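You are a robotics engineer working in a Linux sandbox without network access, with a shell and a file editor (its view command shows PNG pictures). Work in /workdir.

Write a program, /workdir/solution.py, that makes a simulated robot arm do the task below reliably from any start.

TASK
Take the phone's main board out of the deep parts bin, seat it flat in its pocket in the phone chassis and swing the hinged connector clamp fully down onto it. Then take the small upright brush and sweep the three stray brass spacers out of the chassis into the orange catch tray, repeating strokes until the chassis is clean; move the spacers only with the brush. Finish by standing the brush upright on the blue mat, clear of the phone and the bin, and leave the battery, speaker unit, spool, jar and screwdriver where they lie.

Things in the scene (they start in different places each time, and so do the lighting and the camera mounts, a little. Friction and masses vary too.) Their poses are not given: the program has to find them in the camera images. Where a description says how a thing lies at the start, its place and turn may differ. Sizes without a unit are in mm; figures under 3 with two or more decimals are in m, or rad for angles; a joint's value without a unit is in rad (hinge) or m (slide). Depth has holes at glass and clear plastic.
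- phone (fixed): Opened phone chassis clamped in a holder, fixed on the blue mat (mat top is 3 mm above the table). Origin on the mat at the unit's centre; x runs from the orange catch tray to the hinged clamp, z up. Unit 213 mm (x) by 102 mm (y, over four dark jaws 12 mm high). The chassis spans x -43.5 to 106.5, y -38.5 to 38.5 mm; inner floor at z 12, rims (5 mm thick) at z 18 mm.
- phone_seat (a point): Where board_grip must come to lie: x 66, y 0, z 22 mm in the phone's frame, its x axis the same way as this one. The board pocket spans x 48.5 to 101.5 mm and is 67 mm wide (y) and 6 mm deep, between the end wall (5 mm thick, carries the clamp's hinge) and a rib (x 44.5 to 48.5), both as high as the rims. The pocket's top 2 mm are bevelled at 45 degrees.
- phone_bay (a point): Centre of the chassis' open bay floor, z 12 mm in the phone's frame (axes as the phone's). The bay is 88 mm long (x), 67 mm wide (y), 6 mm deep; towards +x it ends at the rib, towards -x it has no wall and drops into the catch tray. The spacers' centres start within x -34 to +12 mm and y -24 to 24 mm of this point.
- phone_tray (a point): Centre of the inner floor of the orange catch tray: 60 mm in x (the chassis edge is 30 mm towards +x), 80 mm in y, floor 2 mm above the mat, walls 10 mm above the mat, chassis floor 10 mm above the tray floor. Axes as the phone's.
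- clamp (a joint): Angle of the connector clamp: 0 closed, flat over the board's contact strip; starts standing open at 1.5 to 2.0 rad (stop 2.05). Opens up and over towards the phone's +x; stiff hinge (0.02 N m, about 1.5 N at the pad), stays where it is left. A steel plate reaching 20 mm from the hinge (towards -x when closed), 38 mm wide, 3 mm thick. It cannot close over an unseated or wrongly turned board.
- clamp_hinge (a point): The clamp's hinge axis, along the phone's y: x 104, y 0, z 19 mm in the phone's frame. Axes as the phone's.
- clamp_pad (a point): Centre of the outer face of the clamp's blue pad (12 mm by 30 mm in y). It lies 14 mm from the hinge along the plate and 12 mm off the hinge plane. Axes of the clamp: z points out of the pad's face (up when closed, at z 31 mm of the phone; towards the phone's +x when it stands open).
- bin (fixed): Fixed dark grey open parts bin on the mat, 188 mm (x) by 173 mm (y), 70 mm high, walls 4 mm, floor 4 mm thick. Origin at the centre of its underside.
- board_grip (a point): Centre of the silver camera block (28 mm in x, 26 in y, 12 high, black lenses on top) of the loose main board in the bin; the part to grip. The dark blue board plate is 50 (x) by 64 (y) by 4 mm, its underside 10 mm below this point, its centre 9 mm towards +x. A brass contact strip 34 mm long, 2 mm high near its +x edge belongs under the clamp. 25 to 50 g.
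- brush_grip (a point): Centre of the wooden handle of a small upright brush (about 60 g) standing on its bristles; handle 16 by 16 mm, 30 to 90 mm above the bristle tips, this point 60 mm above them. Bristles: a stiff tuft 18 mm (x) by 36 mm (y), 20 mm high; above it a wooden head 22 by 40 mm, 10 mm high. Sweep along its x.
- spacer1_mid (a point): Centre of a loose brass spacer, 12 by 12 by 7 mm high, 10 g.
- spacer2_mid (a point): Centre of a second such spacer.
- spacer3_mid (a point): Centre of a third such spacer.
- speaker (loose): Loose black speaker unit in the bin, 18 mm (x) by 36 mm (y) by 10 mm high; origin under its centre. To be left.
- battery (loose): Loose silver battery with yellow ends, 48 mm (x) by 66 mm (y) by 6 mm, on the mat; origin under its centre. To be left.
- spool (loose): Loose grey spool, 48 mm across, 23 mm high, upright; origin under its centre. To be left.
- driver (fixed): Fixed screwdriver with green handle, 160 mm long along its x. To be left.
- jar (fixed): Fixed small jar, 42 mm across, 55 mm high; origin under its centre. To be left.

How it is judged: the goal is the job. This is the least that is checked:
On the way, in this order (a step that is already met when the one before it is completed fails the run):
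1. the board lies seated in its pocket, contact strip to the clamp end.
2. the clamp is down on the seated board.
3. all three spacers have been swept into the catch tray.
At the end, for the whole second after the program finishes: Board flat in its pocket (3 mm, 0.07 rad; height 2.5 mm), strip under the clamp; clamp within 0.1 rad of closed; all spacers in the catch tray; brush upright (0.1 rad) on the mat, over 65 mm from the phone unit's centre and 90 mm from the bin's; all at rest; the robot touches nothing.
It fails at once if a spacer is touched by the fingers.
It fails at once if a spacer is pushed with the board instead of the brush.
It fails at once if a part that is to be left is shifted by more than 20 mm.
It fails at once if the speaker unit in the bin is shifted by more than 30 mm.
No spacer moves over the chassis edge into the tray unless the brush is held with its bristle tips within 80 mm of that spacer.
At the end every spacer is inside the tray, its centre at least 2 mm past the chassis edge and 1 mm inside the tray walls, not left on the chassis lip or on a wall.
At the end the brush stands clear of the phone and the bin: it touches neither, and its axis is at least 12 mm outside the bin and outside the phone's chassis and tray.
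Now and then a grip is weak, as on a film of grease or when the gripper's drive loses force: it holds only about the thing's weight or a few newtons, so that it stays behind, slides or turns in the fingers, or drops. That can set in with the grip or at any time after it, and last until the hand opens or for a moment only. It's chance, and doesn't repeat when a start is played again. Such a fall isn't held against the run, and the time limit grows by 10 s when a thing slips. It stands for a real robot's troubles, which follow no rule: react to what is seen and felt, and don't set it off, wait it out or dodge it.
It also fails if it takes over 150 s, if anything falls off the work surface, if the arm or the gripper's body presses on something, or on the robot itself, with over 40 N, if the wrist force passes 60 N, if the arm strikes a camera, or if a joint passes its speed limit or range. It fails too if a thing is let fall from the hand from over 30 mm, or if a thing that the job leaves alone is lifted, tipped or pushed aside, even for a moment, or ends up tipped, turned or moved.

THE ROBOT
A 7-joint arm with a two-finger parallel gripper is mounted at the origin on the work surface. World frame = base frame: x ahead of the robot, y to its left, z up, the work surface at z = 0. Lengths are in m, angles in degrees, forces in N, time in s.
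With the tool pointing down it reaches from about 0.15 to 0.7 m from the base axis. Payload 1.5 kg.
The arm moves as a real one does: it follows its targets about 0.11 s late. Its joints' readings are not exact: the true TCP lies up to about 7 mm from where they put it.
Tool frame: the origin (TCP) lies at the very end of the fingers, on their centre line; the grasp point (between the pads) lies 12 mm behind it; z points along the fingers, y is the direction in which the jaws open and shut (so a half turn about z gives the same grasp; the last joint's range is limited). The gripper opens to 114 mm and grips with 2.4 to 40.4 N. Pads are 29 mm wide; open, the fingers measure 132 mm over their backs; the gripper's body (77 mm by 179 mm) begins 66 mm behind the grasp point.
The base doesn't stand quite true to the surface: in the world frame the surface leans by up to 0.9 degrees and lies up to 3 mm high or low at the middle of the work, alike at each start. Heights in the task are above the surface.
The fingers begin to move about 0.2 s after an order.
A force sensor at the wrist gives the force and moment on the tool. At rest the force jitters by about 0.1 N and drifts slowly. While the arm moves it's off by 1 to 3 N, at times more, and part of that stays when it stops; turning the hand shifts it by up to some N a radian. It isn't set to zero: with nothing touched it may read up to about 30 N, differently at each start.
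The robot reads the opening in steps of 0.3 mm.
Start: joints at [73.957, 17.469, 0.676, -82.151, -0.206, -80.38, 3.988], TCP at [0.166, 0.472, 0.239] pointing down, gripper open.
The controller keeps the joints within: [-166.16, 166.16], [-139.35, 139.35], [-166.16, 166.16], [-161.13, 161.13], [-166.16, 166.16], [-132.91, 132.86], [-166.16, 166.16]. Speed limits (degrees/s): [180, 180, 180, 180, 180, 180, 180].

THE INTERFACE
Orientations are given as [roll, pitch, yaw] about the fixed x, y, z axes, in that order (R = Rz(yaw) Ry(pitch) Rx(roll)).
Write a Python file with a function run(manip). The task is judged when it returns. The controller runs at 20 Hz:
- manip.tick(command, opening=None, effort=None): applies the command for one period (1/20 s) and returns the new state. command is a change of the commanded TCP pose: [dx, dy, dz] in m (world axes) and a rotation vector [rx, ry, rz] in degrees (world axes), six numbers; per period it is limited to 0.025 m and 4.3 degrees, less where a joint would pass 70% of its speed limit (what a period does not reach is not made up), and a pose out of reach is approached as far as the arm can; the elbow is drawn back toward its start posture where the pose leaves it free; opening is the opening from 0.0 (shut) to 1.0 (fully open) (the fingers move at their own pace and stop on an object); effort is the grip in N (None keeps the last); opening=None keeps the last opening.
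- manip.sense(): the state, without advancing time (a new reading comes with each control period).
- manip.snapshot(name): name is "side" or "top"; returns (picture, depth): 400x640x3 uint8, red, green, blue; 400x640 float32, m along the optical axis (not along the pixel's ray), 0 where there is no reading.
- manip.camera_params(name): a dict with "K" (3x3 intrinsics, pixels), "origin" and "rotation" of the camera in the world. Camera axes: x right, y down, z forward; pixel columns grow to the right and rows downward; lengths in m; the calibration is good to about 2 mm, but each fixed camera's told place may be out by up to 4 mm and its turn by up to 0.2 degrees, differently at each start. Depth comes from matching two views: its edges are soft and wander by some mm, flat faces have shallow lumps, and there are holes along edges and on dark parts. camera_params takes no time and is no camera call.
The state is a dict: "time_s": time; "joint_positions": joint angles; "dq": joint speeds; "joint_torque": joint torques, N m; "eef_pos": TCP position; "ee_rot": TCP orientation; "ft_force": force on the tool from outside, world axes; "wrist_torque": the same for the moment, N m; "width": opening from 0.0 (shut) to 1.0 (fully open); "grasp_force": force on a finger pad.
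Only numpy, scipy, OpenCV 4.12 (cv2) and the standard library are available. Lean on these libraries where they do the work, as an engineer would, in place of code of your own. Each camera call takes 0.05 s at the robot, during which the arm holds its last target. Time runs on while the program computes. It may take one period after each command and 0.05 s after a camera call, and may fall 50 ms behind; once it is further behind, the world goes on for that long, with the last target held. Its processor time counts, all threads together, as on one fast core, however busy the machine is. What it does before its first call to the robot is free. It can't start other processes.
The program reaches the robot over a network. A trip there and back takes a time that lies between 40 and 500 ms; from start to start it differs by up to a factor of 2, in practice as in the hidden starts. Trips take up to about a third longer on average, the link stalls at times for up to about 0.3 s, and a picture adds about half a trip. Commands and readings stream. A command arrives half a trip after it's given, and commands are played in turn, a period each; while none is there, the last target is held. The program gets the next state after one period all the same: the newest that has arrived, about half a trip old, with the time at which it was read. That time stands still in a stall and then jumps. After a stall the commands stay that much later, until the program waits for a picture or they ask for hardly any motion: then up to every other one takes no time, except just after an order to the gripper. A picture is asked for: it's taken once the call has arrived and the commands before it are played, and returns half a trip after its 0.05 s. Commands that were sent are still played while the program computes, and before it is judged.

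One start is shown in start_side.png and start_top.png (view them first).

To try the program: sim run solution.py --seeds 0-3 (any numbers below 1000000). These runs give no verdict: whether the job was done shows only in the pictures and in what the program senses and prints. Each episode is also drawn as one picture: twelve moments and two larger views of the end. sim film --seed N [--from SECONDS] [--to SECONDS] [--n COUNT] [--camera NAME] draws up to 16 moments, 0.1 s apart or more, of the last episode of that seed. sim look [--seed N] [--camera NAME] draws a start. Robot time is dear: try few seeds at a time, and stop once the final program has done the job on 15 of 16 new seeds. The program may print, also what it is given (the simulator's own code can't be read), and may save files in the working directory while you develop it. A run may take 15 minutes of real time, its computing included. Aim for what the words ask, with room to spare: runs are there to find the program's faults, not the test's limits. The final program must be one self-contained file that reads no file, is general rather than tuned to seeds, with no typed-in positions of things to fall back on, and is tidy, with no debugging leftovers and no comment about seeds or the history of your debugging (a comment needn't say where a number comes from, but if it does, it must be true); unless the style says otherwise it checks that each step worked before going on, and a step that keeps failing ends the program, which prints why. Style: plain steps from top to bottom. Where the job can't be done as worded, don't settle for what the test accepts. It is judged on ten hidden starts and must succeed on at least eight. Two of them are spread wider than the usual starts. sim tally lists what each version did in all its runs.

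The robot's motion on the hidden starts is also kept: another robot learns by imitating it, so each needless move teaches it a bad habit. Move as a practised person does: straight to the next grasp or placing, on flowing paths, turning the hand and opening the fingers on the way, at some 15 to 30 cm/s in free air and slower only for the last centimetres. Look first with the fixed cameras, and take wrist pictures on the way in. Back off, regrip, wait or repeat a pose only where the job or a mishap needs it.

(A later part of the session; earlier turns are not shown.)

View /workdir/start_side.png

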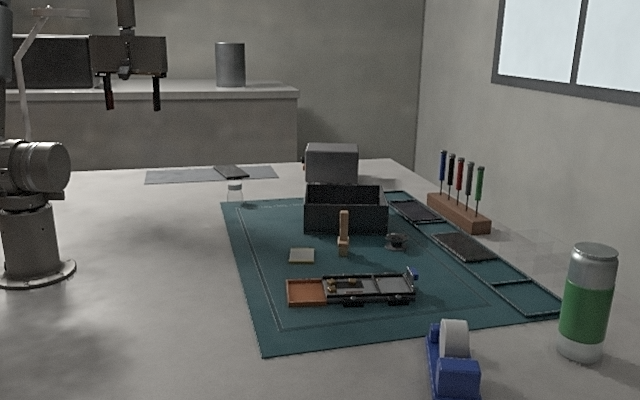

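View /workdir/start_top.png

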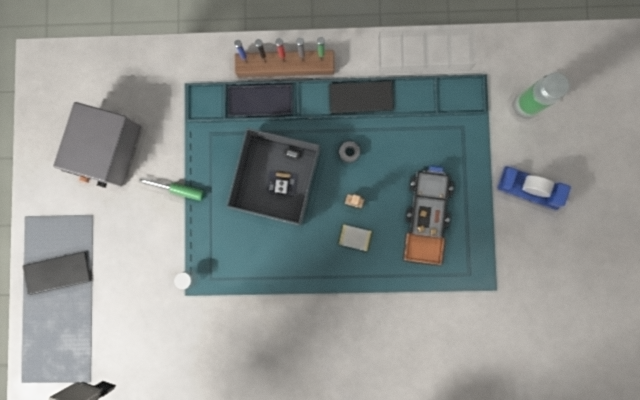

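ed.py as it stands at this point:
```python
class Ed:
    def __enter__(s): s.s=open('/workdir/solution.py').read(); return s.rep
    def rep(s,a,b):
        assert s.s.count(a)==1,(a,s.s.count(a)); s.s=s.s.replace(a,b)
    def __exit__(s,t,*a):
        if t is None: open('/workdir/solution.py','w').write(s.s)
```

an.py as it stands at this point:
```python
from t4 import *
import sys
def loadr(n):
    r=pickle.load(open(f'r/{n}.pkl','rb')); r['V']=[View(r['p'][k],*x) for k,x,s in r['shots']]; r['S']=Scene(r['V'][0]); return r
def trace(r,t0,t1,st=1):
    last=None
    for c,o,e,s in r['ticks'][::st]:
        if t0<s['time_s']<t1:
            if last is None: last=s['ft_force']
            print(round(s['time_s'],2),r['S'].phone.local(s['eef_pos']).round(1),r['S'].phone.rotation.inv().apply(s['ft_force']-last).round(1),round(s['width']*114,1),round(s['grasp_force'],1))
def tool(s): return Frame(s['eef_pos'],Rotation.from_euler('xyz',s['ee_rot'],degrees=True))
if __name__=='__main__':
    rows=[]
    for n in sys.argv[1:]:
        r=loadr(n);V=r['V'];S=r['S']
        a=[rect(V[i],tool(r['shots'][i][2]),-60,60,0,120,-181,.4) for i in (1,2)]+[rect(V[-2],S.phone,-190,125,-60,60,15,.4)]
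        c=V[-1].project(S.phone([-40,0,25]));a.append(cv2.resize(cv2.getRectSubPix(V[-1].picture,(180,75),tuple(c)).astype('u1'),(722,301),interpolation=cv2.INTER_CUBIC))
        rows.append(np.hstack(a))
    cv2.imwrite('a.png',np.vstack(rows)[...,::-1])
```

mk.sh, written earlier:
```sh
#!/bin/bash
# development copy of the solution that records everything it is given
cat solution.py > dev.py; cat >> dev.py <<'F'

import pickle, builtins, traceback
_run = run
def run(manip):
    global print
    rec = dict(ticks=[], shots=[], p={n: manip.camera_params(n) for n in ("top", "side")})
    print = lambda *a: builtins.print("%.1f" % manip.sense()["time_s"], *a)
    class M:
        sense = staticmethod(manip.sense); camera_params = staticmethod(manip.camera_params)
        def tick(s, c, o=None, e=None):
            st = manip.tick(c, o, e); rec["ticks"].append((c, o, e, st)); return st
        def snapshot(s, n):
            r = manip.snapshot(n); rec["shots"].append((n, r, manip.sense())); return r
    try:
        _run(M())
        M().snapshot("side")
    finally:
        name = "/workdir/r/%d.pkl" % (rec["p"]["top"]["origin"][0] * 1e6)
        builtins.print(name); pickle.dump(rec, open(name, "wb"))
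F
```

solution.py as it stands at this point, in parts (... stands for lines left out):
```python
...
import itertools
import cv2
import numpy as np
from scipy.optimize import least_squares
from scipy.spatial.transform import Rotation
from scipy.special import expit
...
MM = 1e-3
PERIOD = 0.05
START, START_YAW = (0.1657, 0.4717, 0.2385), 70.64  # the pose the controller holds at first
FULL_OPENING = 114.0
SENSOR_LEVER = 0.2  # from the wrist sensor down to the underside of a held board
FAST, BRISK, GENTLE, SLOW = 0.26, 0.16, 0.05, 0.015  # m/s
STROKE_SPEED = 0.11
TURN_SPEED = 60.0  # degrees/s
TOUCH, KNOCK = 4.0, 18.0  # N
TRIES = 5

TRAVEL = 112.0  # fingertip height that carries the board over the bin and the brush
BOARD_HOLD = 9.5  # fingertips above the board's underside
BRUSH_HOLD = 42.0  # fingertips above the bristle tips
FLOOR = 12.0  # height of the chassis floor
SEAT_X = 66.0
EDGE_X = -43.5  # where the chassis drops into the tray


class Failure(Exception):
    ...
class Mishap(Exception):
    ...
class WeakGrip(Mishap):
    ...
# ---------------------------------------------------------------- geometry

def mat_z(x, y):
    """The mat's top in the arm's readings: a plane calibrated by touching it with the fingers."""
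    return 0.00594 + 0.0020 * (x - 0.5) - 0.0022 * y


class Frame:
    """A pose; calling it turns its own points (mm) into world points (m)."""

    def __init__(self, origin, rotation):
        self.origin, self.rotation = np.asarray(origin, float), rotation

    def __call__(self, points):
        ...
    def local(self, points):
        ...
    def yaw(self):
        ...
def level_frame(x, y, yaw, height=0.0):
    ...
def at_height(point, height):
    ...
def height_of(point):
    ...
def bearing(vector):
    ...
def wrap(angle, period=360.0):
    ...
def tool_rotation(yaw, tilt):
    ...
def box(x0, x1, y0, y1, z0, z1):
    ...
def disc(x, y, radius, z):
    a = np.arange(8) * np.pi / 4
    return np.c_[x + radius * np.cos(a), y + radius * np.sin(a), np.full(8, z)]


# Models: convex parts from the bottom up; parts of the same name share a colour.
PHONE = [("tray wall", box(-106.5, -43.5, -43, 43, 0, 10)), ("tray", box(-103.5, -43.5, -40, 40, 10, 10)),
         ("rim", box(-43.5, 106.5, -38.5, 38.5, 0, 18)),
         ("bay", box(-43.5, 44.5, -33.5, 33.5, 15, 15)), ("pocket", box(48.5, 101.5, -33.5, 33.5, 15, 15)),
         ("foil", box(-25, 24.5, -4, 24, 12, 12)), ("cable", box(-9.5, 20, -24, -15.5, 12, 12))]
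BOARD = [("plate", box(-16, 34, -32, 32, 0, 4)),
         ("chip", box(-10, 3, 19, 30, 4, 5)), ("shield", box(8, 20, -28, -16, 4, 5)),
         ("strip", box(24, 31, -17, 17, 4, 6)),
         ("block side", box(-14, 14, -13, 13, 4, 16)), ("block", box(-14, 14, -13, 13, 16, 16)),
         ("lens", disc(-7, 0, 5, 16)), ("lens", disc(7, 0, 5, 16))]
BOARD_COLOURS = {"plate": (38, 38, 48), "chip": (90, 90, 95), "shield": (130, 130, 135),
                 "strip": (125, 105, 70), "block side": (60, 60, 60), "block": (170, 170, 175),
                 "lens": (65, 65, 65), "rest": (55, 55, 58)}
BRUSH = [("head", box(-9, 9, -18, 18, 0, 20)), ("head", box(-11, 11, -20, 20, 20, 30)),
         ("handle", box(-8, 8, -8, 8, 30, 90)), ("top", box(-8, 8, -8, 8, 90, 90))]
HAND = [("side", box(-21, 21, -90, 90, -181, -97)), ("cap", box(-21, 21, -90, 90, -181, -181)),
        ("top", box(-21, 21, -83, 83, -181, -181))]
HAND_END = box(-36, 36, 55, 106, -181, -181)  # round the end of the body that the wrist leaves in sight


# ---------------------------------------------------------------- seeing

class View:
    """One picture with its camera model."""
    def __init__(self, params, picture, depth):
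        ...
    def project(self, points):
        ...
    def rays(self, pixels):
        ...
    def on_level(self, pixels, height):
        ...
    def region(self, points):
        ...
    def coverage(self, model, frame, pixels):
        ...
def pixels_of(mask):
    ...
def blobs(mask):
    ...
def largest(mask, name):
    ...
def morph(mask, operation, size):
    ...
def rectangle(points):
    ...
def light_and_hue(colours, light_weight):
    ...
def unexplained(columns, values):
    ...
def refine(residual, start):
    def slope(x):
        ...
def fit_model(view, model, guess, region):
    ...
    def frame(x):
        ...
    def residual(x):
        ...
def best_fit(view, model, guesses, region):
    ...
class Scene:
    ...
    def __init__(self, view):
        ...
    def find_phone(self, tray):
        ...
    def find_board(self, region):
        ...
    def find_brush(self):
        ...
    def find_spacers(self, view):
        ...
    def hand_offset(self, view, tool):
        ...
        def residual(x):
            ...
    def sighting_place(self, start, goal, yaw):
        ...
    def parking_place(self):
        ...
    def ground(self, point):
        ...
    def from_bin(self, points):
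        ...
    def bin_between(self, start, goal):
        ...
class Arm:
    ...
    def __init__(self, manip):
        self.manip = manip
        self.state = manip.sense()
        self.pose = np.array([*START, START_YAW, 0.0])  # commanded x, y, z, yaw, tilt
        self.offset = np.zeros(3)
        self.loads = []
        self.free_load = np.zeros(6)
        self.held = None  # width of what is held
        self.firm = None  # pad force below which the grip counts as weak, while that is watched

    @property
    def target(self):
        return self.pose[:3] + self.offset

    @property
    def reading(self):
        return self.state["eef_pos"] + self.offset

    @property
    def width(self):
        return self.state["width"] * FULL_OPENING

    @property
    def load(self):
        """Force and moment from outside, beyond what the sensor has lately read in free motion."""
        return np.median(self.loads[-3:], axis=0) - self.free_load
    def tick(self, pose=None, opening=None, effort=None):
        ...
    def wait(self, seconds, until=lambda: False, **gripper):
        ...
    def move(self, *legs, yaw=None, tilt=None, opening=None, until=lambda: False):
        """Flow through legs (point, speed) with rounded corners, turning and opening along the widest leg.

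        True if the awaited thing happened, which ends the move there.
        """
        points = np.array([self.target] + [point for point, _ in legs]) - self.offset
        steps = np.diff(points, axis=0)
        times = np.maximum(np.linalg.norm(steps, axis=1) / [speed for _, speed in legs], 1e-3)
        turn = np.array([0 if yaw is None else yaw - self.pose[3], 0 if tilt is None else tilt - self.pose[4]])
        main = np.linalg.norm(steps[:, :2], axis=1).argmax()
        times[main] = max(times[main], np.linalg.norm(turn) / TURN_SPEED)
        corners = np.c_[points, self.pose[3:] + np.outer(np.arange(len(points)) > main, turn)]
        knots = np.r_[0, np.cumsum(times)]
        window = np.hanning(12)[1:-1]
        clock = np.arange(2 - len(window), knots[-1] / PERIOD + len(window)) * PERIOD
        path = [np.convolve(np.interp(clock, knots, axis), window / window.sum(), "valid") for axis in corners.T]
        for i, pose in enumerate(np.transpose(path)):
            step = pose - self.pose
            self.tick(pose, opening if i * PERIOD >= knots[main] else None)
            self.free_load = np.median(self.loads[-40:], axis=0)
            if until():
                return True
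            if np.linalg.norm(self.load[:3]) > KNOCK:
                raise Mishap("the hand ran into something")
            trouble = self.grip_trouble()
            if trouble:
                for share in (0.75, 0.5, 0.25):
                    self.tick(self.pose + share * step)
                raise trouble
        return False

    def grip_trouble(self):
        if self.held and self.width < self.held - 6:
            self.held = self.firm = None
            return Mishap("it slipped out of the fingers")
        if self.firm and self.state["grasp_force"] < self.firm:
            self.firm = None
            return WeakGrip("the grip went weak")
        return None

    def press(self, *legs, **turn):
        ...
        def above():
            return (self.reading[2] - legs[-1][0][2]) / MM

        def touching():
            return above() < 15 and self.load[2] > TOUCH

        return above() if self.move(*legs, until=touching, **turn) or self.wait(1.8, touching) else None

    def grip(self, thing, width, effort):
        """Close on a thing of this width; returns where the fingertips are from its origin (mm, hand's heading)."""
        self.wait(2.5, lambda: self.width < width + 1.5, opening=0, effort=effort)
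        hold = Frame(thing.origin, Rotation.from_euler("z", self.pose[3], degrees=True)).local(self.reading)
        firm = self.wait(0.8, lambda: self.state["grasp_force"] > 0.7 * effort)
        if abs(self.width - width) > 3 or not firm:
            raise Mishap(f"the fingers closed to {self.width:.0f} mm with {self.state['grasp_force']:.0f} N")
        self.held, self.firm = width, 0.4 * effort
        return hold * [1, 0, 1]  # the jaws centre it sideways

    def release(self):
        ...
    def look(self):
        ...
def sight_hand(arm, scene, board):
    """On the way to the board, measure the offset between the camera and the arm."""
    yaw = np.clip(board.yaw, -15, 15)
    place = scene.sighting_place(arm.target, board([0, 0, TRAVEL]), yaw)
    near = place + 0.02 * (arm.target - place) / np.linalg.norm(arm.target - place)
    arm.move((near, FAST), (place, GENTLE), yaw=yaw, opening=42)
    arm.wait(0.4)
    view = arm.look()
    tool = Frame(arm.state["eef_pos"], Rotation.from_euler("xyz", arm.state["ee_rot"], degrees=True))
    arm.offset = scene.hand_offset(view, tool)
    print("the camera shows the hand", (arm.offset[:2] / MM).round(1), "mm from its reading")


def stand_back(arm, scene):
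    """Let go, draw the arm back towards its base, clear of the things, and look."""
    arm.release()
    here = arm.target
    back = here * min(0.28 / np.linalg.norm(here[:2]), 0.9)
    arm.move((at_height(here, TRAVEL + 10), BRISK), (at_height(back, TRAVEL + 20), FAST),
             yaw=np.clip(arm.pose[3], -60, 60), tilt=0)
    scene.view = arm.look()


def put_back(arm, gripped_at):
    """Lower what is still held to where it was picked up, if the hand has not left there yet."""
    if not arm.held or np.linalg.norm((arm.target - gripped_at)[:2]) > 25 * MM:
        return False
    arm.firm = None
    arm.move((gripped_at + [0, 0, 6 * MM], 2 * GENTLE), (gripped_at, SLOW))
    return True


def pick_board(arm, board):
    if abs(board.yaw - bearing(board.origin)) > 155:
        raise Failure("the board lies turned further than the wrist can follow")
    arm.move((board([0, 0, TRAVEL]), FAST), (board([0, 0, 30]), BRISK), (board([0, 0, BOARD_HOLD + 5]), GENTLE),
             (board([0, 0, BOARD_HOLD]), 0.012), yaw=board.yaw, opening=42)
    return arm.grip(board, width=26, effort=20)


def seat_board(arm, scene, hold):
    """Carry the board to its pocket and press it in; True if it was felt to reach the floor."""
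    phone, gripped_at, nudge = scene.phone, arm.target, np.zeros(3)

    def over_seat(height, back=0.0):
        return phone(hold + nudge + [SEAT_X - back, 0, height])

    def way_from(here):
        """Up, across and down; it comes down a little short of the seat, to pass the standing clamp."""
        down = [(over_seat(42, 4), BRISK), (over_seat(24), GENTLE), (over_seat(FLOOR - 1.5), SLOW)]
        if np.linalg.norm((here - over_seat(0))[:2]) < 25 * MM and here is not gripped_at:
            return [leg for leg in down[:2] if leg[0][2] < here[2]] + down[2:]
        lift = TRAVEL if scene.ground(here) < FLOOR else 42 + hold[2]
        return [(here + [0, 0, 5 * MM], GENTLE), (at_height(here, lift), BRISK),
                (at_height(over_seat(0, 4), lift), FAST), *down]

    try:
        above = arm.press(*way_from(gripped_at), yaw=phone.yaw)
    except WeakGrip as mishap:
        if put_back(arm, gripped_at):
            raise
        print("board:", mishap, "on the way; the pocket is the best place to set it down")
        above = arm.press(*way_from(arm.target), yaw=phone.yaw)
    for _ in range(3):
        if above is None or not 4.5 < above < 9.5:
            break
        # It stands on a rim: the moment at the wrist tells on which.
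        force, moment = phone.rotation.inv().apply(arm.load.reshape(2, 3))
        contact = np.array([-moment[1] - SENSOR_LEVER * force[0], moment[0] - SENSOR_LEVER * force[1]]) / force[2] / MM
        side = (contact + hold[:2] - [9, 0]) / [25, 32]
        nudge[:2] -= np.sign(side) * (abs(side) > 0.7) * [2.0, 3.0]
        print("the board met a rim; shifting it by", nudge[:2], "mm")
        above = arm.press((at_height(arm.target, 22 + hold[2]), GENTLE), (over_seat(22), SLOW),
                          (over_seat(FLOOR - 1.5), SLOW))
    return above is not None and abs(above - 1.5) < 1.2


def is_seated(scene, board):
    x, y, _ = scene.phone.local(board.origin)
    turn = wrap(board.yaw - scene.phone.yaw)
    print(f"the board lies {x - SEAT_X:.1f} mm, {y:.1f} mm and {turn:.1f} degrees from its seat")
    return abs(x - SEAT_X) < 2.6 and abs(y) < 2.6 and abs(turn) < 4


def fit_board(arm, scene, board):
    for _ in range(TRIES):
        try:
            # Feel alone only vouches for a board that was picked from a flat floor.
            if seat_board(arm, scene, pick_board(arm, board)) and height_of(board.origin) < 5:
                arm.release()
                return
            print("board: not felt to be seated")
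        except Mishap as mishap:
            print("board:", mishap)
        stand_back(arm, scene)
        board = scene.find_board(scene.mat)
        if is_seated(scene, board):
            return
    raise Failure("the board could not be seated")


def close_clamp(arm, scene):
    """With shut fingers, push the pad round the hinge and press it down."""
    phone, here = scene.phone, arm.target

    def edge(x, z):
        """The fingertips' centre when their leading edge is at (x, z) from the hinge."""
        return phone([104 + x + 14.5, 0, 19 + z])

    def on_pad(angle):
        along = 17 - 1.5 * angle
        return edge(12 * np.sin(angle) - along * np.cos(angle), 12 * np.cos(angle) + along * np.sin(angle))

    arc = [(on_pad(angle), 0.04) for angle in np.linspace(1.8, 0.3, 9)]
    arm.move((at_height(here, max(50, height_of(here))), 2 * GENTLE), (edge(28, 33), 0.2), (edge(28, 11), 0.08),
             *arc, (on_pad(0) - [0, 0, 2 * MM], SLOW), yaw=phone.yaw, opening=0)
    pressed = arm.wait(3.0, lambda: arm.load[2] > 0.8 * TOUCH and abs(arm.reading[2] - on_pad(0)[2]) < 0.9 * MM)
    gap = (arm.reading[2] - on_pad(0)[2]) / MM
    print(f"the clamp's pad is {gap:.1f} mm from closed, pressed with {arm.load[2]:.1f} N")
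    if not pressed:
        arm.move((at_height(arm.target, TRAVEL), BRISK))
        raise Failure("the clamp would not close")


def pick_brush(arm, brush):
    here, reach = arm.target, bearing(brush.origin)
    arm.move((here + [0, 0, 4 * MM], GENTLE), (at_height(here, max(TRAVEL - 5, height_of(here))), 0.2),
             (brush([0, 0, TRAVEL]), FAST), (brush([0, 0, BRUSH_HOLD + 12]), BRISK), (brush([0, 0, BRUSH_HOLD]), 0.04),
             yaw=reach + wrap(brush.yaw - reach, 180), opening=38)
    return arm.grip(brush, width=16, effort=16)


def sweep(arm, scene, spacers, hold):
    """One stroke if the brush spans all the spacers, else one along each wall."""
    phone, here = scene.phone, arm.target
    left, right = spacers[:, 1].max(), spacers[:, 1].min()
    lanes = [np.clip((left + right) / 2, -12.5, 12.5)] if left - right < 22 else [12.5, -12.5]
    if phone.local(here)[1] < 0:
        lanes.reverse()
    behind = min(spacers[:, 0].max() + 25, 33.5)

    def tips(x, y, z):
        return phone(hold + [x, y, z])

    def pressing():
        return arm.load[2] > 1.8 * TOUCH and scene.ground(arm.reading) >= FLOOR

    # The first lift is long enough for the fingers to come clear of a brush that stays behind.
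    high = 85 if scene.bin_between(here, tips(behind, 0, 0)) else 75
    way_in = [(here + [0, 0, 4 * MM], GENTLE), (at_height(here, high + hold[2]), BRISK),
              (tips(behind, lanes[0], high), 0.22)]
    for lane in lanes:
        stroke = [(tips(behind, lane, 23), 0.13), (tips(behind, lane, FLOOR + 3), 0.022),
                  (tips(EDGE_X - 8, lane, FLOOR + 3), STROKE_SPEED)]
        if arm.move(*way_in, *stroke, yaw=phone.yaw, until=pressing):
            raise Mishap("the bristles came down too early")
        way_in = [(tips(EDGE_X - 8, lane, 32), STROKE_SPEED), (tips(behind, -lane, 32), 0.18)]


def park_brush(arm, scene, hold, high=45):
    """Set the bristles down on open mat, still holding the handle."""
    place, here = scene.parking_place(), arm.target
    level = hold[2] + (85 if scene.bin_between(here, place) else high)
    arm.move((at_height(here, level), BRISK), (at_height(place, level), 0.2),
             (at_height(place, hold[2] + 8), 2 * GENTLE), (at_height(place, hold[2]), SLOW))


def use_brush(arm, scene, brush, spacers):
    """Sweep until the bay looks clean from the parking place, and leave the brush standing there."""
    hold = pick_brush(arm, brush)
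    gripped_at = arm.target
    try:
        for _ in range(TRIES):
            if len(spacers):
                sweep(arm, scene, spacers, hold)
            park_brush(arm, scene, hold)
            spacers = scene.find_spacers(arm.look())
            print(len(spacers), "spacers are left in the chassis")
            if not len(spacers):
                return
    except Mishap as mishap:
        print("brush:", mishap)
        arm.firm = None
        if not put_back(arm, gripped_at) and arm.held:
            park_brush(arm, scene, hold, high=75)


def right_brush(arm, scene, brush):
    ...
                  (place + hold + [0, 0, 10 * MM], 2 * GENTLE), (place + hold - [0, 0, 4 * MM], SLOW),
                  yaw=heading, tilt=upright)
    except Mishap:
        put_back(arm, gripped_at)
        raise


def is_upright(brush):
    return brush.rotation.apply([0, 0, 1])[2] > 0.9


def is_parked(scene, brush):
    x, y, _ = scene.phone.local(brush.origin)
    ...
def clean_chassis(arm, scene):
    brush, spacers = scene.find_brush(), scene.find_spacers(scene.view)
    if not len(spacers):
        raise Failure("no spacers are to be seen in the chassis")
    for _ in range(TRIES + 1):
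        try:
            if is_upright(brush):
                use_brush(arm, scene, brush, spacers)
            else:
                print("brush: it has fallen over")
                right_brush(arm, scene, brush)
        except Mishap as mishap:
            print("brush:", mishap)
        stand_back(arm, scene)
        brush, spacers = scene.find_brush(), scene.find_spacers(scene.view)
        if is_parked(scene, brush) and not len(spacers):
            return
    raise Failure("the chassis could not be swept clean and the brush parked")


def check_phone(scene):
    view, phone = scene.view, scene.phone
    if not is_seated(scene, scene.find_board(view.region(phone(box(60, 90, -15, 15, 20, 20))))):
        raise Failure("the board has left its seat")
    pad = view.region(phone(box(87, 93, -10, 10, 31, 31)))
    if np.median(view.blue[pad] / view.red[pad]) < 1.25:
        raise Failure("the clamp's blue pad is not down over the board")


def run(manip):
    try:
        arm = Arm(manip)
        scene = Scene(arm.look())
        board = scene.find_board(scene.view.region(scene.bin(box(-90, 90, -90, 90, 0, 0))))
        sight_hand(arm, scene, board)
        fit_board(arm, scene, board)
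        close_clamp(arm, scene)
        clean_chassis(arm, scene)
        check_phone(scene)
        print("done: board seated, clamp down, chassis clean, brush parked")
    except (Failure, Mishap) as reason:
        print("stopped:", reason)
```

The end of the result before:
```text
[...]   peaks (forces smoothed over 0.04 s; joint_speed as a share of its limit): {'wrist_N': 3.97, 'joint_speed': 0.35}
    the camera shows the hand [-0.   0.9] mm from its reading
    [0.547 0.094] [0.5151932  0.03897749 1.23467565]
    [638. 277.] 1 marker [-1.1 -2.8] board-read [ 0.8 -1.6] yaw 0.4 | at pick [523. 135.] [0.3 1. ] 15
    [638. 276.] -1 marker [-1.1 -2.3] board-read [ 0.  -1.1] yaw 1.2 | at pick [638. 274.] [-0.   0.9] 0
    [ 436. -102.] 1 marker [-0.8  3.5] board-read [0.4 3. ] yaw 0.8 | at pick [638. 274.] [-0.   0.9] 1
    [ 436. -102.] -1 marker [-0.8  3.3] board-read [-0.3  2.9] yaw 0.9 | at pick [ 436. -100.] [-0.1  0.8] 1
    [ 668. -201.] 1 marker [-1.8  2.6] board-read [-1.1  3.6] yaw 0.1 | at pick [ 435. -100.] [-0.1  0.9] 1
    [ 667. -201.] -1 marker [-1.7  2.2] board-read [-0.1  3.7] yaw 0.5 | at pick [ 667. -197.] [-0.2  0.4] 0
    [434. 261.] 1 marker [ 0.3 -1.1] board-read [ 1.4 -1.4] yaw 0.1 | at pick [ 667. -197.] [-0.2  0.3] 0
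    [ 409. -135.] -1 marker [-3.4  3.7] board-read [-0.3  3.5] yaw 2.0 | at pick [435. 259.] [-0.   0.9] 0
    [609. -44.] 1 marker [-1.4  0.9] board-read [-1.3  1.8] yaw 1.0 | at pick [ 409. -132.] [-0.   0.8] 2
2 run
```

```bash
cd /workdir; python3 - <<'E'
from ed import *
with Ed() as rep:
    rep("TRIES = 5\n","TRIES = 6\n")
    rep("BOARD_HOLD = 9.5","BOARD_HOLD = 8.5")
    rep('("foil", box(-25, 24.5, -4, 24, 12, 12)), ("cable", box(-9.5, 20, -24, -15.5, 12, 12))','("foil", box(-25, 24.5, -4.8, 23.2, 12, 12)), ("cable", box(-9.5, 20, -24.8, -16.3, 12, 12))')
    rep('''class Frame:''','''def distortion(point):
    """The repeatable part of the camera's place for a point less the arm's, calibrated with the board."""
    x, y = point[0] - 0.5, point[1]
    return np.array([-4.5 * x - 2.0 * y, 2.5 * x - 10.5 * y, 0]) * MM


class Frame:''')
    rep('''HAND_END = ''','''HAND_BIAS = np.array([1.2, 0.7, 0]) * MM  # how much a sighting of the body overstates the fingertips' offset
HAND_END = ''')
    rep('''        self.held = None  # width of what is held
        self.firm = None  # pad force below which the grip counts as weak, while that is watched

    @property
    def target(self):
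        return self.pose[:3] + self.offset

    @property
    def reading(self):
        return self.state["eef_pos"] + self.offset
''','''        self.held = None  # width of what is held
        self.grip_pose = None
        self.firm = None  # pad force below which the grip counts as weak, while that is watched

    def seen(self, point):
        return point + self.offset + distortion(point)

    @property
    def target(self):
        return self.seen(self.pose[:3])

    @property
    def reading(self):
        return self.seen(self.state["eef_pos"])

    @property
    def over_grip_place(self):
        return np.linalg.norm(self.pose[:2] - self.grip_pose[:2]) < 20 * MM
''')
    rep('''        points = np.array([self.target] + [point for point, _ in legs]) - self.offset
''','''        points = np.array([self.pose[:3]] + [point - self.offset - distortion(point) for point, _ in legs])
''')
    rep('''        if self.firm and self.state["grasp_force"] < self.firm:
            self.firm = None
            return WeakGrip("the grip went weak")
''','''        if self.firm and self.state["grasp_force"] < self.firm:
            self.firm = None
            print("the grip went weak")
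            if self.over_grip_place or self.needs_firm_grip:
                return WeakGrip("it has to be set down and gripped anew")
''')
    rep('''        self.firm = None  # pad force below which the grip counts as weak, while that is watched
''','''        self.firm = None  # pad force below which the grip counts as weak, while that is watched
        self.needs_firm_grip = False  # otherwise a weakly held thing that is under way goes on to its goal
''')
    rep('''    def grip(self, thing, width, effort):''','''    def grip(self, thing, width, effort, for_work=False):''')
    rep('''        self.held, self.firm = width, 0.4 * effort
        return hold * [1, 0, 1]  # the jaws centre it sideways
''','''        self.held, self.grip_pose, self.firm, self.needs_firm_grip = width, self.pose, 0.4 * effort, for_work
        return hold * [1, 0, 1]  # the jaws centre it sideways

    def put_back(self):
        """Lower what is held to where it was picked up, and let go."""
        self.wait(1.2, lambda: np.linalg.norm(self.reading - self.target) < 3 * MM)
        place, (yaw, tilt) = self.seen(self.grip_pose[:3]), self.grip_pose[3:]
        rise = min(self.target[2] - place[2], 6 * MM)
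        self.move((place + [0, 0, rise], 2 * GENTLE), (place, SLOW), yaw=yaw, tilt=tilt)
        self.release()
''')
    rep('''    arm.offset = scene.hand_offset(view, tool)
''','''    arm.offset = scene.hand_offset(view, tool) - distortion(tool.origin) - HAND_BIAS
''')
s=open('solution.py').read()
a=s.index('def stand_back');b=s.index('def close_clamp')
s=s[:a]+'''def stand_back(arm, scene):
    """Let go low down, draw the arm back towards its base, clear of the things, and look."""
    if arm.held and arm.pose[2] > arm.grip_pose[2] + 30 * MM and abs(arm.pose[4]) < 45:
        arm.firm = None
        arm.press((at_height(arm.target, height_of(arm.grip_pose) + scene.ground(arm.target)), GENTLE))
    arm.release()
    here = arm.target
    back = here * min(0.28 / np.linalg.norm(here[:2]), 0.9)
    arm.move((at_height(here, TRAVEL + 10), BRISK), (at_height(back, TRAVEL + 20), FAST),
             yaw=np.clip(arm.pose[3], -60, 60), tilt=0)
    scene.view = arm.look()


def with_regrips(arm, grip, use):
    """Grip a thing and use it. If the grip goes weak before it has left its place, put it back and grip anew."""
    for _ in range(TRIES):
        try:
            return use(grip())
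        except WeakGrip:
            if not arm.over_grip_place:
                raise
            arm.put_back()
    raise Failure("the grip keeps going weak")


def reach_board(arm, board):
    if abs(board.yaw - bearing(board.origin)) > 155:
        raise Failure("the board lies turned further than the wrist can follow")
    arm.move((board([0, 0, TRAVEL]), FAST), (board([0, 0, 30]), BRISK), (board([0, 0, BOARD_HOLD + 5]), GENTLE),
             (board([0, 0, BOARD_HOLD]), 0.012), yaw=board.yaw, opening=42)


def insert_board(arm, scene, hold):
    """Carry the board to its pocket and press it in; True if it was felt to reach the floor."""
    phone, here, shift = scene.phone, arm.target, 0.0

    def over_seat(height, back=0.0):
        return phone(hold + [SEAT_X + shift - back, 0, height])

    # It comes down a little short of the seat, to pass the standing clamp.
    lift = TRAVEL if scene.ground(here) < FLOOR else 42 + hold[2]
    above = arm.press((here + [0, 0, 5 * MM], GENTLE), (at_height(here, lift), BRISK),
                      (at_height(over_seat(0, 4), lift), FAST), (over_seat(42, 4), BRISK),
                      (over_seat(24), GENTLE), (over_seat(FLOOR - 1.5), SLOW), yaw=phone.yaw)
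    for _ in range(2):
        if above is None or not 4.5 < above < 9.5:
            break
        # It stands on a rim: the moment at the wrist tells on which.
        force, moment = phone.rotation.inv().apply(arm.load.reshape(2, 3))
        contact = np.array([-moment[1] - SENSOR_LEVER * force[0], moment[0] - SENSOR_LEVER * force[1]]) / force[2] / MM
        side = (contact + hold[:2] - [9, 0]) / [25, 32]
        away = -np.sign(side) * (abs(side) > 0.7) * [2.0, 3.0]
        print("board: it met a rim; shifting it by", away, "mm")
        arm.move((at_height(arm.target, 22 + hold[2]), GENTLE))
        shift += away[0]  # lengthwise it may sit off centre in the fingers; sideways the hand itself is off
        arm.offset = arm.offset - phone.rotation.apply([0, away[1] * MM, 0])
        arm.wait(1.0, lambda: arm.load[2] < 1)
        above = arm.press((over_seat(22), SLOW), (over_seat(FLOOR - 1.5), SLOW))
    # Fingers that slid down onto a board standing on a rim would also meet a stop, but higher.
    return above is not None and abs(above - 1.5) < 1.2 and height_of(arm.reading) < 20.8


def board_feels_flat(arm, scene):
    """Touch the plate on both sides of the block with the open fingers: seated, its top is 2 mm below the rims."""
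    plate = FLOOR + 4
    arm.move((scene.phone([SEAT_X + 3, 0, 24]), GENTLE))
    arm.wait(1.0, lambda: arm.load[2] < 1)
    above = arm.press((scene.phone([SEAT_X + 3, 0, plate - 2]), 0.01))
    return above is not None and abs(above - 2) < 1.2


def seat_board(arm, scene, board):
    for _ in range(TRIES):
        try:
            reach_board(arm, board)
            home = with_regrips(arm, lambda: arm.grip(board, width=26, effort=20),
                                lambda hold: insert_board(arm, scene, hold))
            arm.release()
            # The height at which it stopped only counts if it was picked from a flat floor.
            if (home and height_of(board.origin) < 5) or board_feels_flat(arm, scene):
                print("board: seated")
                return
            print("board: it does not lie flat in its pocket")
        except Mishap as mishap:
            print("board:", mishap)
        stand_back(arm, scene)
        board = scene.find_board(scene.mat)
    raise Failure("the board could not be seated")


'''+s[b:]
a=s.index('def pick_brush');b=s.index('def sweep')
s=s[:a]+'''def reach_brush(arm, brush):
    here, reach = arm.target, bearing(brush.origin)
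    arm.move((here + [0, 0, 4 * MM], GENTLE), (at_height(here, max(TRAVEL - 5, height_of(here))), 0.2),
             (brush([0, 0, TRAVEL]), FAST), (brush([0, 0, BRUSH_HOLD + 12]), BRISK), (brush([0, 0, BRUSH_HOLD]), 0.04),
             yaw=reach + wrap(brush.yaw - reach, 180), opening=38)


'''+s[b:]
a=s.index('def use_brush');b=s.index('def is_upright')
s=s[:a]+'''def sweep_and_park(arm, scene, spacers, hold):
    """Sweep until the bay looks clean from the parking place, and leave the brush standing there."""
    for _ in range(3):
        try:
            if len(spacers):
                sweep(arm, scene, spacers, hold)
        except Mishap:
            if arm.held and not arm.over_grip_place:
                arm.firm = None
                park_brush(arm, scene, hold, high=75)
            raise
        arm.needs_firm_grip = False
        park_brush(arm, scene, hold)
        spacers = scene.find_spacers(arm.look())
        print("brush:", len(spacers), "spacers are left in the chassis")
        if not len(spacers) or not arm.firm:
            return
        arm.grip_pose, arm.needs_firm_grip = arm.pose, True


def use_brush(arm, scene, brush, spacers):
    reach_brush(arm, brush)
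    with_regrips(arm, lambda: arm.grip(brush, width=16, effort=16, for_work=True),
                 lambda hold: sweep_and_park(arm, scene, spacers, hold))


def right_brush(arm, scene, brush):
    """Take a fallen brush with the hand leaning over its handle, swing it upright and set it down."""
    axis, reach, place = brush.rotation.apply([0, 0, 1]), bearing(brush.origin), scene.parking_place()
    yaw = reach + wrap(bearing(axis) - reach, 180)
    way = np.sign(np.cos(np.radians(yaw - bearing(axis))))
    lean, swing = 30 * way, -way * np.degrees(np.arccos(axis[2]))
    # Upright, the hand lies far over: let it point across the arm's reach, its body away from the bin.
    heading = bearing(place) + 90 * way * np.sign(wrap(bearing(scene.bin.origin) - bearing(place)))

    def stand_up(hold):
        standing = place + Rotation.from_euler("yz", [swing, heading], degrees=True).apply(hold) * MM
        arm.press((at_height(arm.target, 135), BRISK), (standing + [0, 0, 75 * MM], BRISK),
                  (standing + [0, 0, 10 * MM], 2 * GENTLE), (standing - [0, 0, 4 * MM], SLOW),
                  yaw=heading, tilt=lean + swing)

    handle = brush([0, 0, 62])
    handle = at_height(handle, max(height_of(handle) - 4, scene.ground(handle) + 10))
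    arm.move((at_height(handle, TRAVEL + 10), FAST), (handle + [0, 0, 12 * MM], BRISK), (handle, SLOW),
             yaw=yaw, tilt=lean, opening=36)
    with_regrips(arm, lambda: arm.grip(brush, width=16, effort=25), stand_up)


'''+s[b:]
a=s.index('def check_phone');b=s.index('def run(')
s=s[:a]+'''def check_phone(scene):
    view, phone = scene.view, scene.phone
    seat = Frame(phone([SEAT_X, 0, FLOOR]), phone.rotation)
    quality, board = fit_model(view, BOARD, seat, view.region(seat(box(-17, 15, -31, 31, 4, 16))))
    x, y, _ = seat.local(board.origin)
    print(f"board: seen {x:.1f} mm, {y:.1f} mm and {wrap(board.yaw - phone.yaw):.1f} degrees from its seat")
    if quality < 0.55 or max(abs(x), abs(y)) > 3:
        raise Failure("the board is not seen in its seat")
    pad = view.region(phone(box(87, 93, -10, 10, 31, 31)))
    if np.median(view.blue[pad] / view.red[pad]) < 1.25:
        raise Failure("the clamp's blue pad is not seen over the board")


'''+s[b:]
s=s.replace("fit_board(arm, scene, board)","seat_board(arm, scene, board)").replace("12.5","11.5")
s=s.replace('''print(f"the clamp's pad is {gap:.1f} mm''','''print(f"clamp: its pad is {gap:.1f} mm''').replace("for _ in range(TRIES + 1):","for _ in range(TRIES):")
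open('solution.py','w').write(s)
E
cat > t7.py <<'E'
from an import *
import glob
for f in sorted(glob.glob('r/*')):
    r=loadr(f[2:-4]);S=r['S'];S.view=r['V'][-2];print(f,S.phone.origin[1].round(2),end=' ')
    try: check_phone(S)
    except Failure as e: print(e)
E
python3 t7.py; mkdir -p r_old; mv r/* r_old; ./mk.sh; sim run dev.py --seeds 5,7,9,10,11,12 | grep -v 'drawn\|printed'
```

```text
r/476703.pkl 0.22 board: seen -0.0 mm, -0.8 mm and -1.5 degrees from its seat
the clamp's blue pad is not seen over the board
r/479512.pkl 0.12 board: seen 1.9 mm, -0.7 mm and -1.3 degrees from its seat
r/480186.pkl -0.19 board: seen -0.1 mm, 0.4 mm and 0.4 degrees from its seat
r/486590.pkl -0.28 board: seen 1.3 mm, 2.6 mm and 0.1 degrees from its seat
r/487598.pkl 0.22 board: seen 0.4 mm, -0.4 mm and -0.6 degrees from its seat
r/488370.pkl 0.18 board: seen 2.2 mm, -0.6 mm and -0.2 degrees from its seat
r/489208.pkl -0.16 board: seen -0.6 mm, 0.2 mm and 0.8 degrees from its seat
r/494396.pkl -0.12 board: seen 1.4 mm, 0.1 mm and 0.7 degrees from its seat
r/499069.pkl 0.25 board: seen 1.0 mm, -0.5 mm and -0.8 degrees from its seat
r/502479.pkl 0.16 board: seen -0.5 mm, 1.1 mm and -0.5 degrees from its seat
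r/510432.pkl -0.17 board: seen -1.0 mm, 0.1 mm and -0.5 degrees from its seat
r/515193.pkl -0.25 board: seen -0.2 mm, 2.0 mm and -0.3 degrees from its seat
the clamp's blue pad is not seen over the board
r/516427.pkl -0.11 board: seen -1.3 mm, -0.9 mm and -0.7 degrees from its seat
seed 5: ran (36.48 s, 0.44 s of it while the program computed)
  peaks (forces smoothed over 0.04 s; joint_speed as a share of its limit): {'wrist_N': 6.23, 'joint_speed': 0.28}
    5.1 the camera shows the hand [-1.2  3. ] mm from its reading
    14.9 board: seated
    18.5 clamp: its pad is 0.1 mm from closed, pressed with 3.7 N
    30.6 brush: 0 spacers are left in the chassis
    34.1 board: seen 0.8 mm, -0.4 mm and 0.2 degrees from its seat
    34.1 done: board seated, clamp down, chassis clean, brush parked
    /workdir/r/488370.pkl
seed 7: ran (36.06 s, 0.51 s of it while the program computed)
  peaks (forces smoothed over 0.04 s; joint_speed as a share of its limit): {'wrist_N': 6.36, 'joint_speed': 0.28}
    4.8 the camera shows the hand [-1.4  0.3] mm from its reading
    14.6 board: seated
    18.0 clamp: its pad is 0.2 mm from closed, pressed with 3.4 N
    30.9 brush: 0 spacers are left in the chassis
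    34.0 board: seen -0.9 mm, 0.2 mm and -0.3 degrees from its seat
    34.0 done: board seated, clamp down, chassis clean, brush parked
    /workdir/r/476703.pkl
seed 9: ran (32.39 s, 0.47 s of it while the program computed)
  peaks (forces smoothed over 0.04 s; joint_speed as a share of its limit): {'wrist_N': 6.93, 'joint_speed': 0.23}
    4.6 the camera shows the hand [4.5 3.8] mm from its reading
    13.0 board: seated
    16.2 clamp: its pad is 0.3 mm from closed, pressed with 3.6 N
    27.7 brush: 0 spacers are left in the chassis
    30.4 board: seen 0.5 mm, -0.2 mm and 0.2 degrees from its seat
    30.4 done: board seated, clamp down, chassis clean, brush parked
    /workdir/r/487598.pkl
seed 10: ran (36.47 s, 0.48 s of it while the program computed)
  peaks (forces smoothed over 0.04 s; joint_speed as a share of its limit): {'wrist_N': 13.89, 'joint_speed': 0.27}
    5.0 the camera shows the hand [-0.3  1.4] mm from its reading
    13.9 board: seated
    17.4 clamp: its pad is 0.4 mm from closed, pressed with 3.2 N
    30.6 brush: 0 spacers are left in the chassis
    34.0 board: seen -0.8 mm, -0.1 mm and -0.1 degrees from its seat
    34.0 done: board seated, clamp down, chassis clean, brush parked
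    /workdir/r/515193.pkl
seed 11: ran (33.09 s, 0.45 s of it while the program computed)
  peaks (forces smoothed over 0.04 s; joint_speed as a share of its limit): {'wrist_N': 12.21, 'joint_speed': 0.4}
    4.4 the camera shows the hand [-5.   2.2] mm from its reading
    12.8 board: seated
    16.0 clamp: its pad is 0.5 mm from closed, pressed with 3.5 N
    28.1 brush: 0 spacers are left in the chassis
    31.0 board: seen 1.9 mm, 0.2 mm and 0.3 degrees from its seat
    31.0 done: board seated, clamp down, chassis clean, brush parked
    /workdir/r/486590.pkl
seed 12: ran (43.24 s, 0.42 s of it while the program computed)
  peaks (forces smoothed over 0.04 s; joint_speed as a share of its limit): {'wrist_N': 6.66, 'joint_speed': 0.4}
    4.8 the camera shows the hand [0.4 4.3] mm from its reading
    14.3 board: seated
    17.8 clamp: its pad is 0.3 mm from closed, pressed with 3.6 N
    21.4 the grip went weak
    25.1 the grip went weak
    37.4 brush: 0 spacers are left in the chassis
    40.8 board: seen 1.0 mm, -0.4 mm and -0.4 degrees from its seat
    40.8 done: board seated, clamp down, chassis clean, brush parked
    /workdir/r/499069.pkl
6 run
```

```bash
cd /workdir; cat > pk.py <<'E'
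from an import *
import glob,os
np.set_printoptions(suppress=True)
rows=[]
for f in sorted(glob.glob('r/*'),key=os.path.getmtime):
    n=f[2:-4]
    if sys.argv[1:] and n not in sys.argv: continue
    r=loadr(n);S=r['S'];T=[s for *_,s in r['ticks']];F=np.array([s['ft_force'] for s in T])
    from scipy.ndimage import median_filter
    D=F-median_filter(F,(81,1));m=np.linalg.norm(D,axis=1);t=tool(r['shots'][1][2]);o=S.hand_offset(r['V'][1],t)-distortion(t.origin)-HAND_BIAS
    print(n)
    for i in range(len(T)):
        if m[i]>4.5 and m[i]==m[max(0,i-12):i+12].max(): print('  ',round(T[i]['time_s'],1),S.phone.local(T[i]['eef_pos']+o+distortion(T[i]['eef_pos'])).round(1),S.phone.rotation.inv().apply(D[i]).round(1),round(T[i]['width']*114))
    V=r['V'];c=V[-1].project(S.phone([-40,0,25]))
    rows.append(np.hstack([rect(V[-2],S.phone,-190,125,-60,60,15,.6),cv2.resize(cv2.getRectSubPix(V[-1].picture,(180,75),tuple(c)).astype('u1'),(482,201),interpolation=cv2.INTER_CUBIC)]))
if len(rows)%2: rows.append(rows[0]*0)
cv2.imwrite('a.png',np.hstack([np.vstack(rows[::2]),np.vstack(rows[1::2])])[...,::-1])
E
python3 pk.py
```

View /workdir/a.png

```text
487598
   12.7 [65.5  0.  18.3] [0.1 0.2 7. ] 26
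   16.5 [103.    0.1  31.2] [0.2 0.1 5.8] 1
488370
   14.5 [65.3  0.5 18.4] [-0.   0.4  6.4] 26
   18.8 [102.9   0.3  31.1] [0.4 0.1 5.4] 1
   24.9 [ 27.2 -13.4  54.2] [-0.9 -0.9  6.9] 16
   30.9 [-147.4   57.    42.1] [-0.1  0.3  5.9] 16
515193
   13.6 [65.8  0.3 19.8] [-2.2  0.8 14.1] 26
   17.6 [103.    0.6  31.4] [0.1 1.1 5.2] 1
476703
   14.2 [65.7  0.7 18.2] [0.3 0.4 5.8] 26
   18.2 [102.9   0.2  31.2] [0.3 0.2 5.5] 1
   25.3 [ 25.3 -13.4  52.5] [-2.3  0.2 14.6] 16
   31.4 [-154.5    1.1   40.3] [0.5 0.5 5.7] 16
486590
   12.5 [66.   1.9 19.8] [-1.7  3.1 11.9] 26
   16.4 [102.9   0.8  31.5] [0.1 1.8 5.5] 1
499069
   14.1 [65.5  0.4 18.7] [-0.1  0.4  7. ] 26
   17.9 [103.    0.2  31.3] [ 0.4 -0.1  5.5] 1
```

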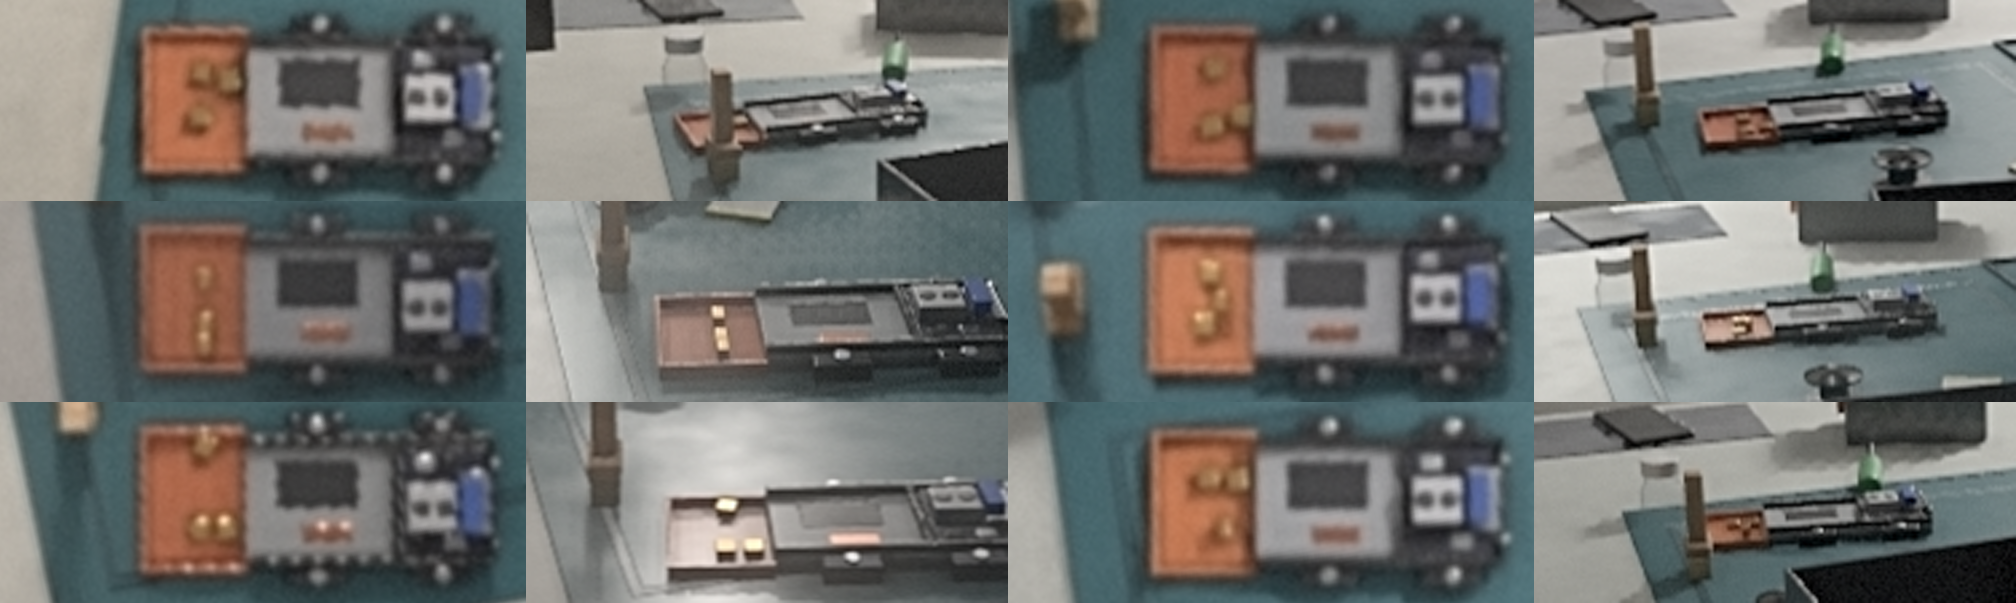

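```bash
cd /workdir; python3 - <<'E'
import pickle,glob,numpy as np
T=np.array([t for f in glob.glob('d/t_*') for t in pickle.load(open(f,'rb'))['touch']])
A=np.c_[np.ones(len(T)),T[:,0]-.5,T[:,1],T[:,1]**2];c=np.linalg.lstsq(A,T[:,2],rcond=None)[0];print(c,((A@c-T[:,2])*1e3).round(2))
from ed import *
with Ed() as rep:
    rep('0.00594 + 0.0020 * (x - 0.5) - 0.0022 * y','%.5f + %.4f * (x - 0.5) - %.4f * y + %.4f * y ** 2'%(c[0],c[1],-c[2],c[3]))
    rep("a plane calibrated by touching it","calibrated by touching it")
    rep('''        stroke = [(tips(behind, lane, 23), 0.13), (tips(behind, lane, FLOOR + 3), 0.022),
                  (tips(EDGE_X - 8, lane, FLOOR + 3), STROKE_SPEED)]''','''        # The arm sags as a stroke sets off, so the stroke starts a little higher than it ends.
        stroke = [(tips(behind, lane, 25), 0.13), (tips(behind, lane, FLOOR + 5), 0.022),
                  (tips(EDGE_X - 8, lane, FLOOR + 3), STROKE_SPEED)]''')
E
cat > mkf.sh <<'E'
./mk.sh; cat dev.py > fault.py; cat >> fault.py <<F

MODE = "$1"
_tick = Arm.tick
fired = [0]
def tick(self, pose=None, opening=None, effort=None):
    want = {"brush": 16, "board": 26}.get(MODE)
    if want and self.held == want and not fired[0] and np.linalg.norm(self.pose[:2] - self.grip_pose[:2]) > ${2:-0.03}:
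        fired[0] = 1; print("INJECT")
    if 1 <= fired[0] <= 8:
        opening = want + 4 if fired[0] < 8 else 0
        if fired[0] == 1: self.firm = None
        fired[0] += 1
    _tick(self, pose, opening, effort)
Arm.tick = tick
if MODE == "rim": HAND_BIAS = HAND_BIAS + [0, $2 * MM, 0]
F
E
chmod +x mkf.sh; rm -f r/*; ./mkf.sh brush 0.02; sim run fault.py --seeds 13-15 | grep -v 'printed'; ./mkf.sh rim 5;  sim run fault.py --seeds 16 | grep -v 'printed';  ./mkf.sh board 0.13;  sim run fault.py --seeds 17-18 | grep -v 'printed'
```

```text
[ 0.00571803  0.00167865 -0.00208212  0.00738874] [-0.02 -0.04  0.01 -0.01  0.04 -0.02  0.03 -0.01  0.01 -0.03  0.04 -0.
  0.01  0.02 -0.02]
seed 13: ran (62.09 s, 0.67 s of it while the program computed)
  peaks (forces smoothed over 0.04 s; joint_speed as a share of its limit): {'wrist_N': 24.37, 'joint_speed': 0.77}
    4.6 the camera shows the hand [0.9 3.3] mm from its reading
    13.1 board: seated
    16.5 clamp: its pad is 0.1 mm from closed, pressed with 3.9 N
    21.1 INJECT
    22.5 brush: it slipped out of the fingers
    25.3 brush: it has fallen over
    33.0 brush: it has fallen over
    57.3 brush: 0 spacers are left in the chassis
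    60.1 board: seen -0.4 mm, -0.5 mm and -0.3 degrees from its seat
    60.1 done: board seated, clamp down, chassis clean, brush parked
    /workdir/r/512822.pkl
seed 14: ran (70.5 s, 0.88 s of it while the program computed)
  peaks (forces smoothed over 0.04 s; joint_speed as a share of its limit): {'wrist_N': 12.89, 'joint_speed': 0.46}
    4.5 the camera shows the hand [-2.6  5.3] mm from its reading
    12.9 board: seated
    16.3 clamp: its pad is 0.1 mm from closed, pressed with 3.9 N
    20.6 INJECT
    21.9 brush: it slipped out of the fingers
    24.8 brush: it has fallen over
    32.3 brush: it has fallen over
    37.8 brush: the fingers closed to 22 mm with 25 N
    41.4 brush: it has fallen over
    46.8 brush: the fingers closed to 22 mm with 25 N
    50.4 brush: it has fallen over
    55.9 brush: the fingers closed to 22 mm with 25 N
    59.5 brush: it has fallen over
    65.0 brush: the fingers closed to 22 mm with 25 N
    68.5 stopped: the chassis could not be swept clean and the brush parked
    /workdir/r/509898.pkl
seed 15: ran (55.94 s, 0.64 s of it while the program computed)
  peaks (forces smoothed over 0.04 s; joint_speed as a share of its limit): {'wrist_N': 10.29, 'joint_speed': 0.75}
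    4.5 the camera shows the hand [-0.6  4.9] mm from its reading
    13.4 board: seated
    17.0 clamp: its pad is 0.2 mm from closed, pressed with 3.5 N
    21.4 INJECT
    22.6 brush: it slipped out of the fingers
    25.5 brush: it has fallen over
    50.5 brush: 0 spacers are left in the chassis
    53.8 board: seen 1.0 mm, -0.6 mm and 0.9 degrees from its seat
    53.8 done: board seated, clamp down, chassis clean, brush parked
    /workdir/r/484819.pkl
seed 13 drawn, picture: /workdir/pics/film_37_13.png
seed 14 drawn, picture: /workdir/pics/film_37_14.png
seed 15 drawn, picture: /workdir/pics/film_37_15.png
3 run
seed 16: ran (34.91 s, 0.47 s of it while the program computed)
  peaks (forces smoothed over 0.04 s; joint_speed as a share of its limit): {'wrist_N': 6.38, 'joint_speed': 0.33}
    4.9 the camera shows the hand [-2.3 -6. ] mm from its reading
    14.0 board: seated
    17.5 clamp: its pad is 0.1 mm from closed, pressed with 3.4 N
    29.7 brush: 0 spacers are left in the chassis
    32.8 board: seen 1.6 mm, 2.3 mm and -0.6 degrees from its seat
    32.8 done: board seated, clamp down, chassis clean, brush parked
    /workdir/r/490857.pkl
seed 16 drawn, picture: /workdir/pics/film_38_16.png
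1 run
seed 17: ran (44.23 s, 0.76 s of it while the program computed)
  peaks (forces smoothed over 0.04 s; joint_speed as a share of its limit): {'wrist_N': 5.91, 'joint_speed': 0.29}
    4.7 the camera shows the hand [-4.2  6.7] mm from its reading
    9.2 INJECT
    10.7 board: it slipped out of the fingers
    22.9 board: seated
    26.4 clamp: its pad is 0.2 mm from closed, pressed with 3.3 N
    38.7 brush: 0 spacers are left in the chassis
    41.9 board: seen 0.2 mm, 0.0 mm and 0.6 degrees from its seat
    41.9 done: board seated, clamp down, chassis clean, brush parked
    /workdir/r/517568.pkl
seed 18: ran (47.52 s, 1.08 s of it while the program computed)
  peaks (forces smoothed over 0.04 s; joint_speed as a share of its limit): {'wrist_N': 53.95, 'joint_speed': 0.75}
    4.8 the camera shows the hand [0.3 3.6] mm from its reading
    9.9 INJECT
    11.1 board: it slipped out of the fingers
    26.3 board: it does not lie flat in its pocket
    38.8 board: seated
    42.3 clamp: its pad is 0.1 mm from closed, pressed with 3.7 N
    42.4 brush: it has fallen over
    45.3 brush: the hand ran into something
    45.4 stopped: the hand ran into something
    /workdir/r/498602.pkl
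seed 17 drawn, picture: /workdir/pics/film_40_17.png
seed 18 drawn, picture: /workdir/pics/film_40_18.png
2 run
```

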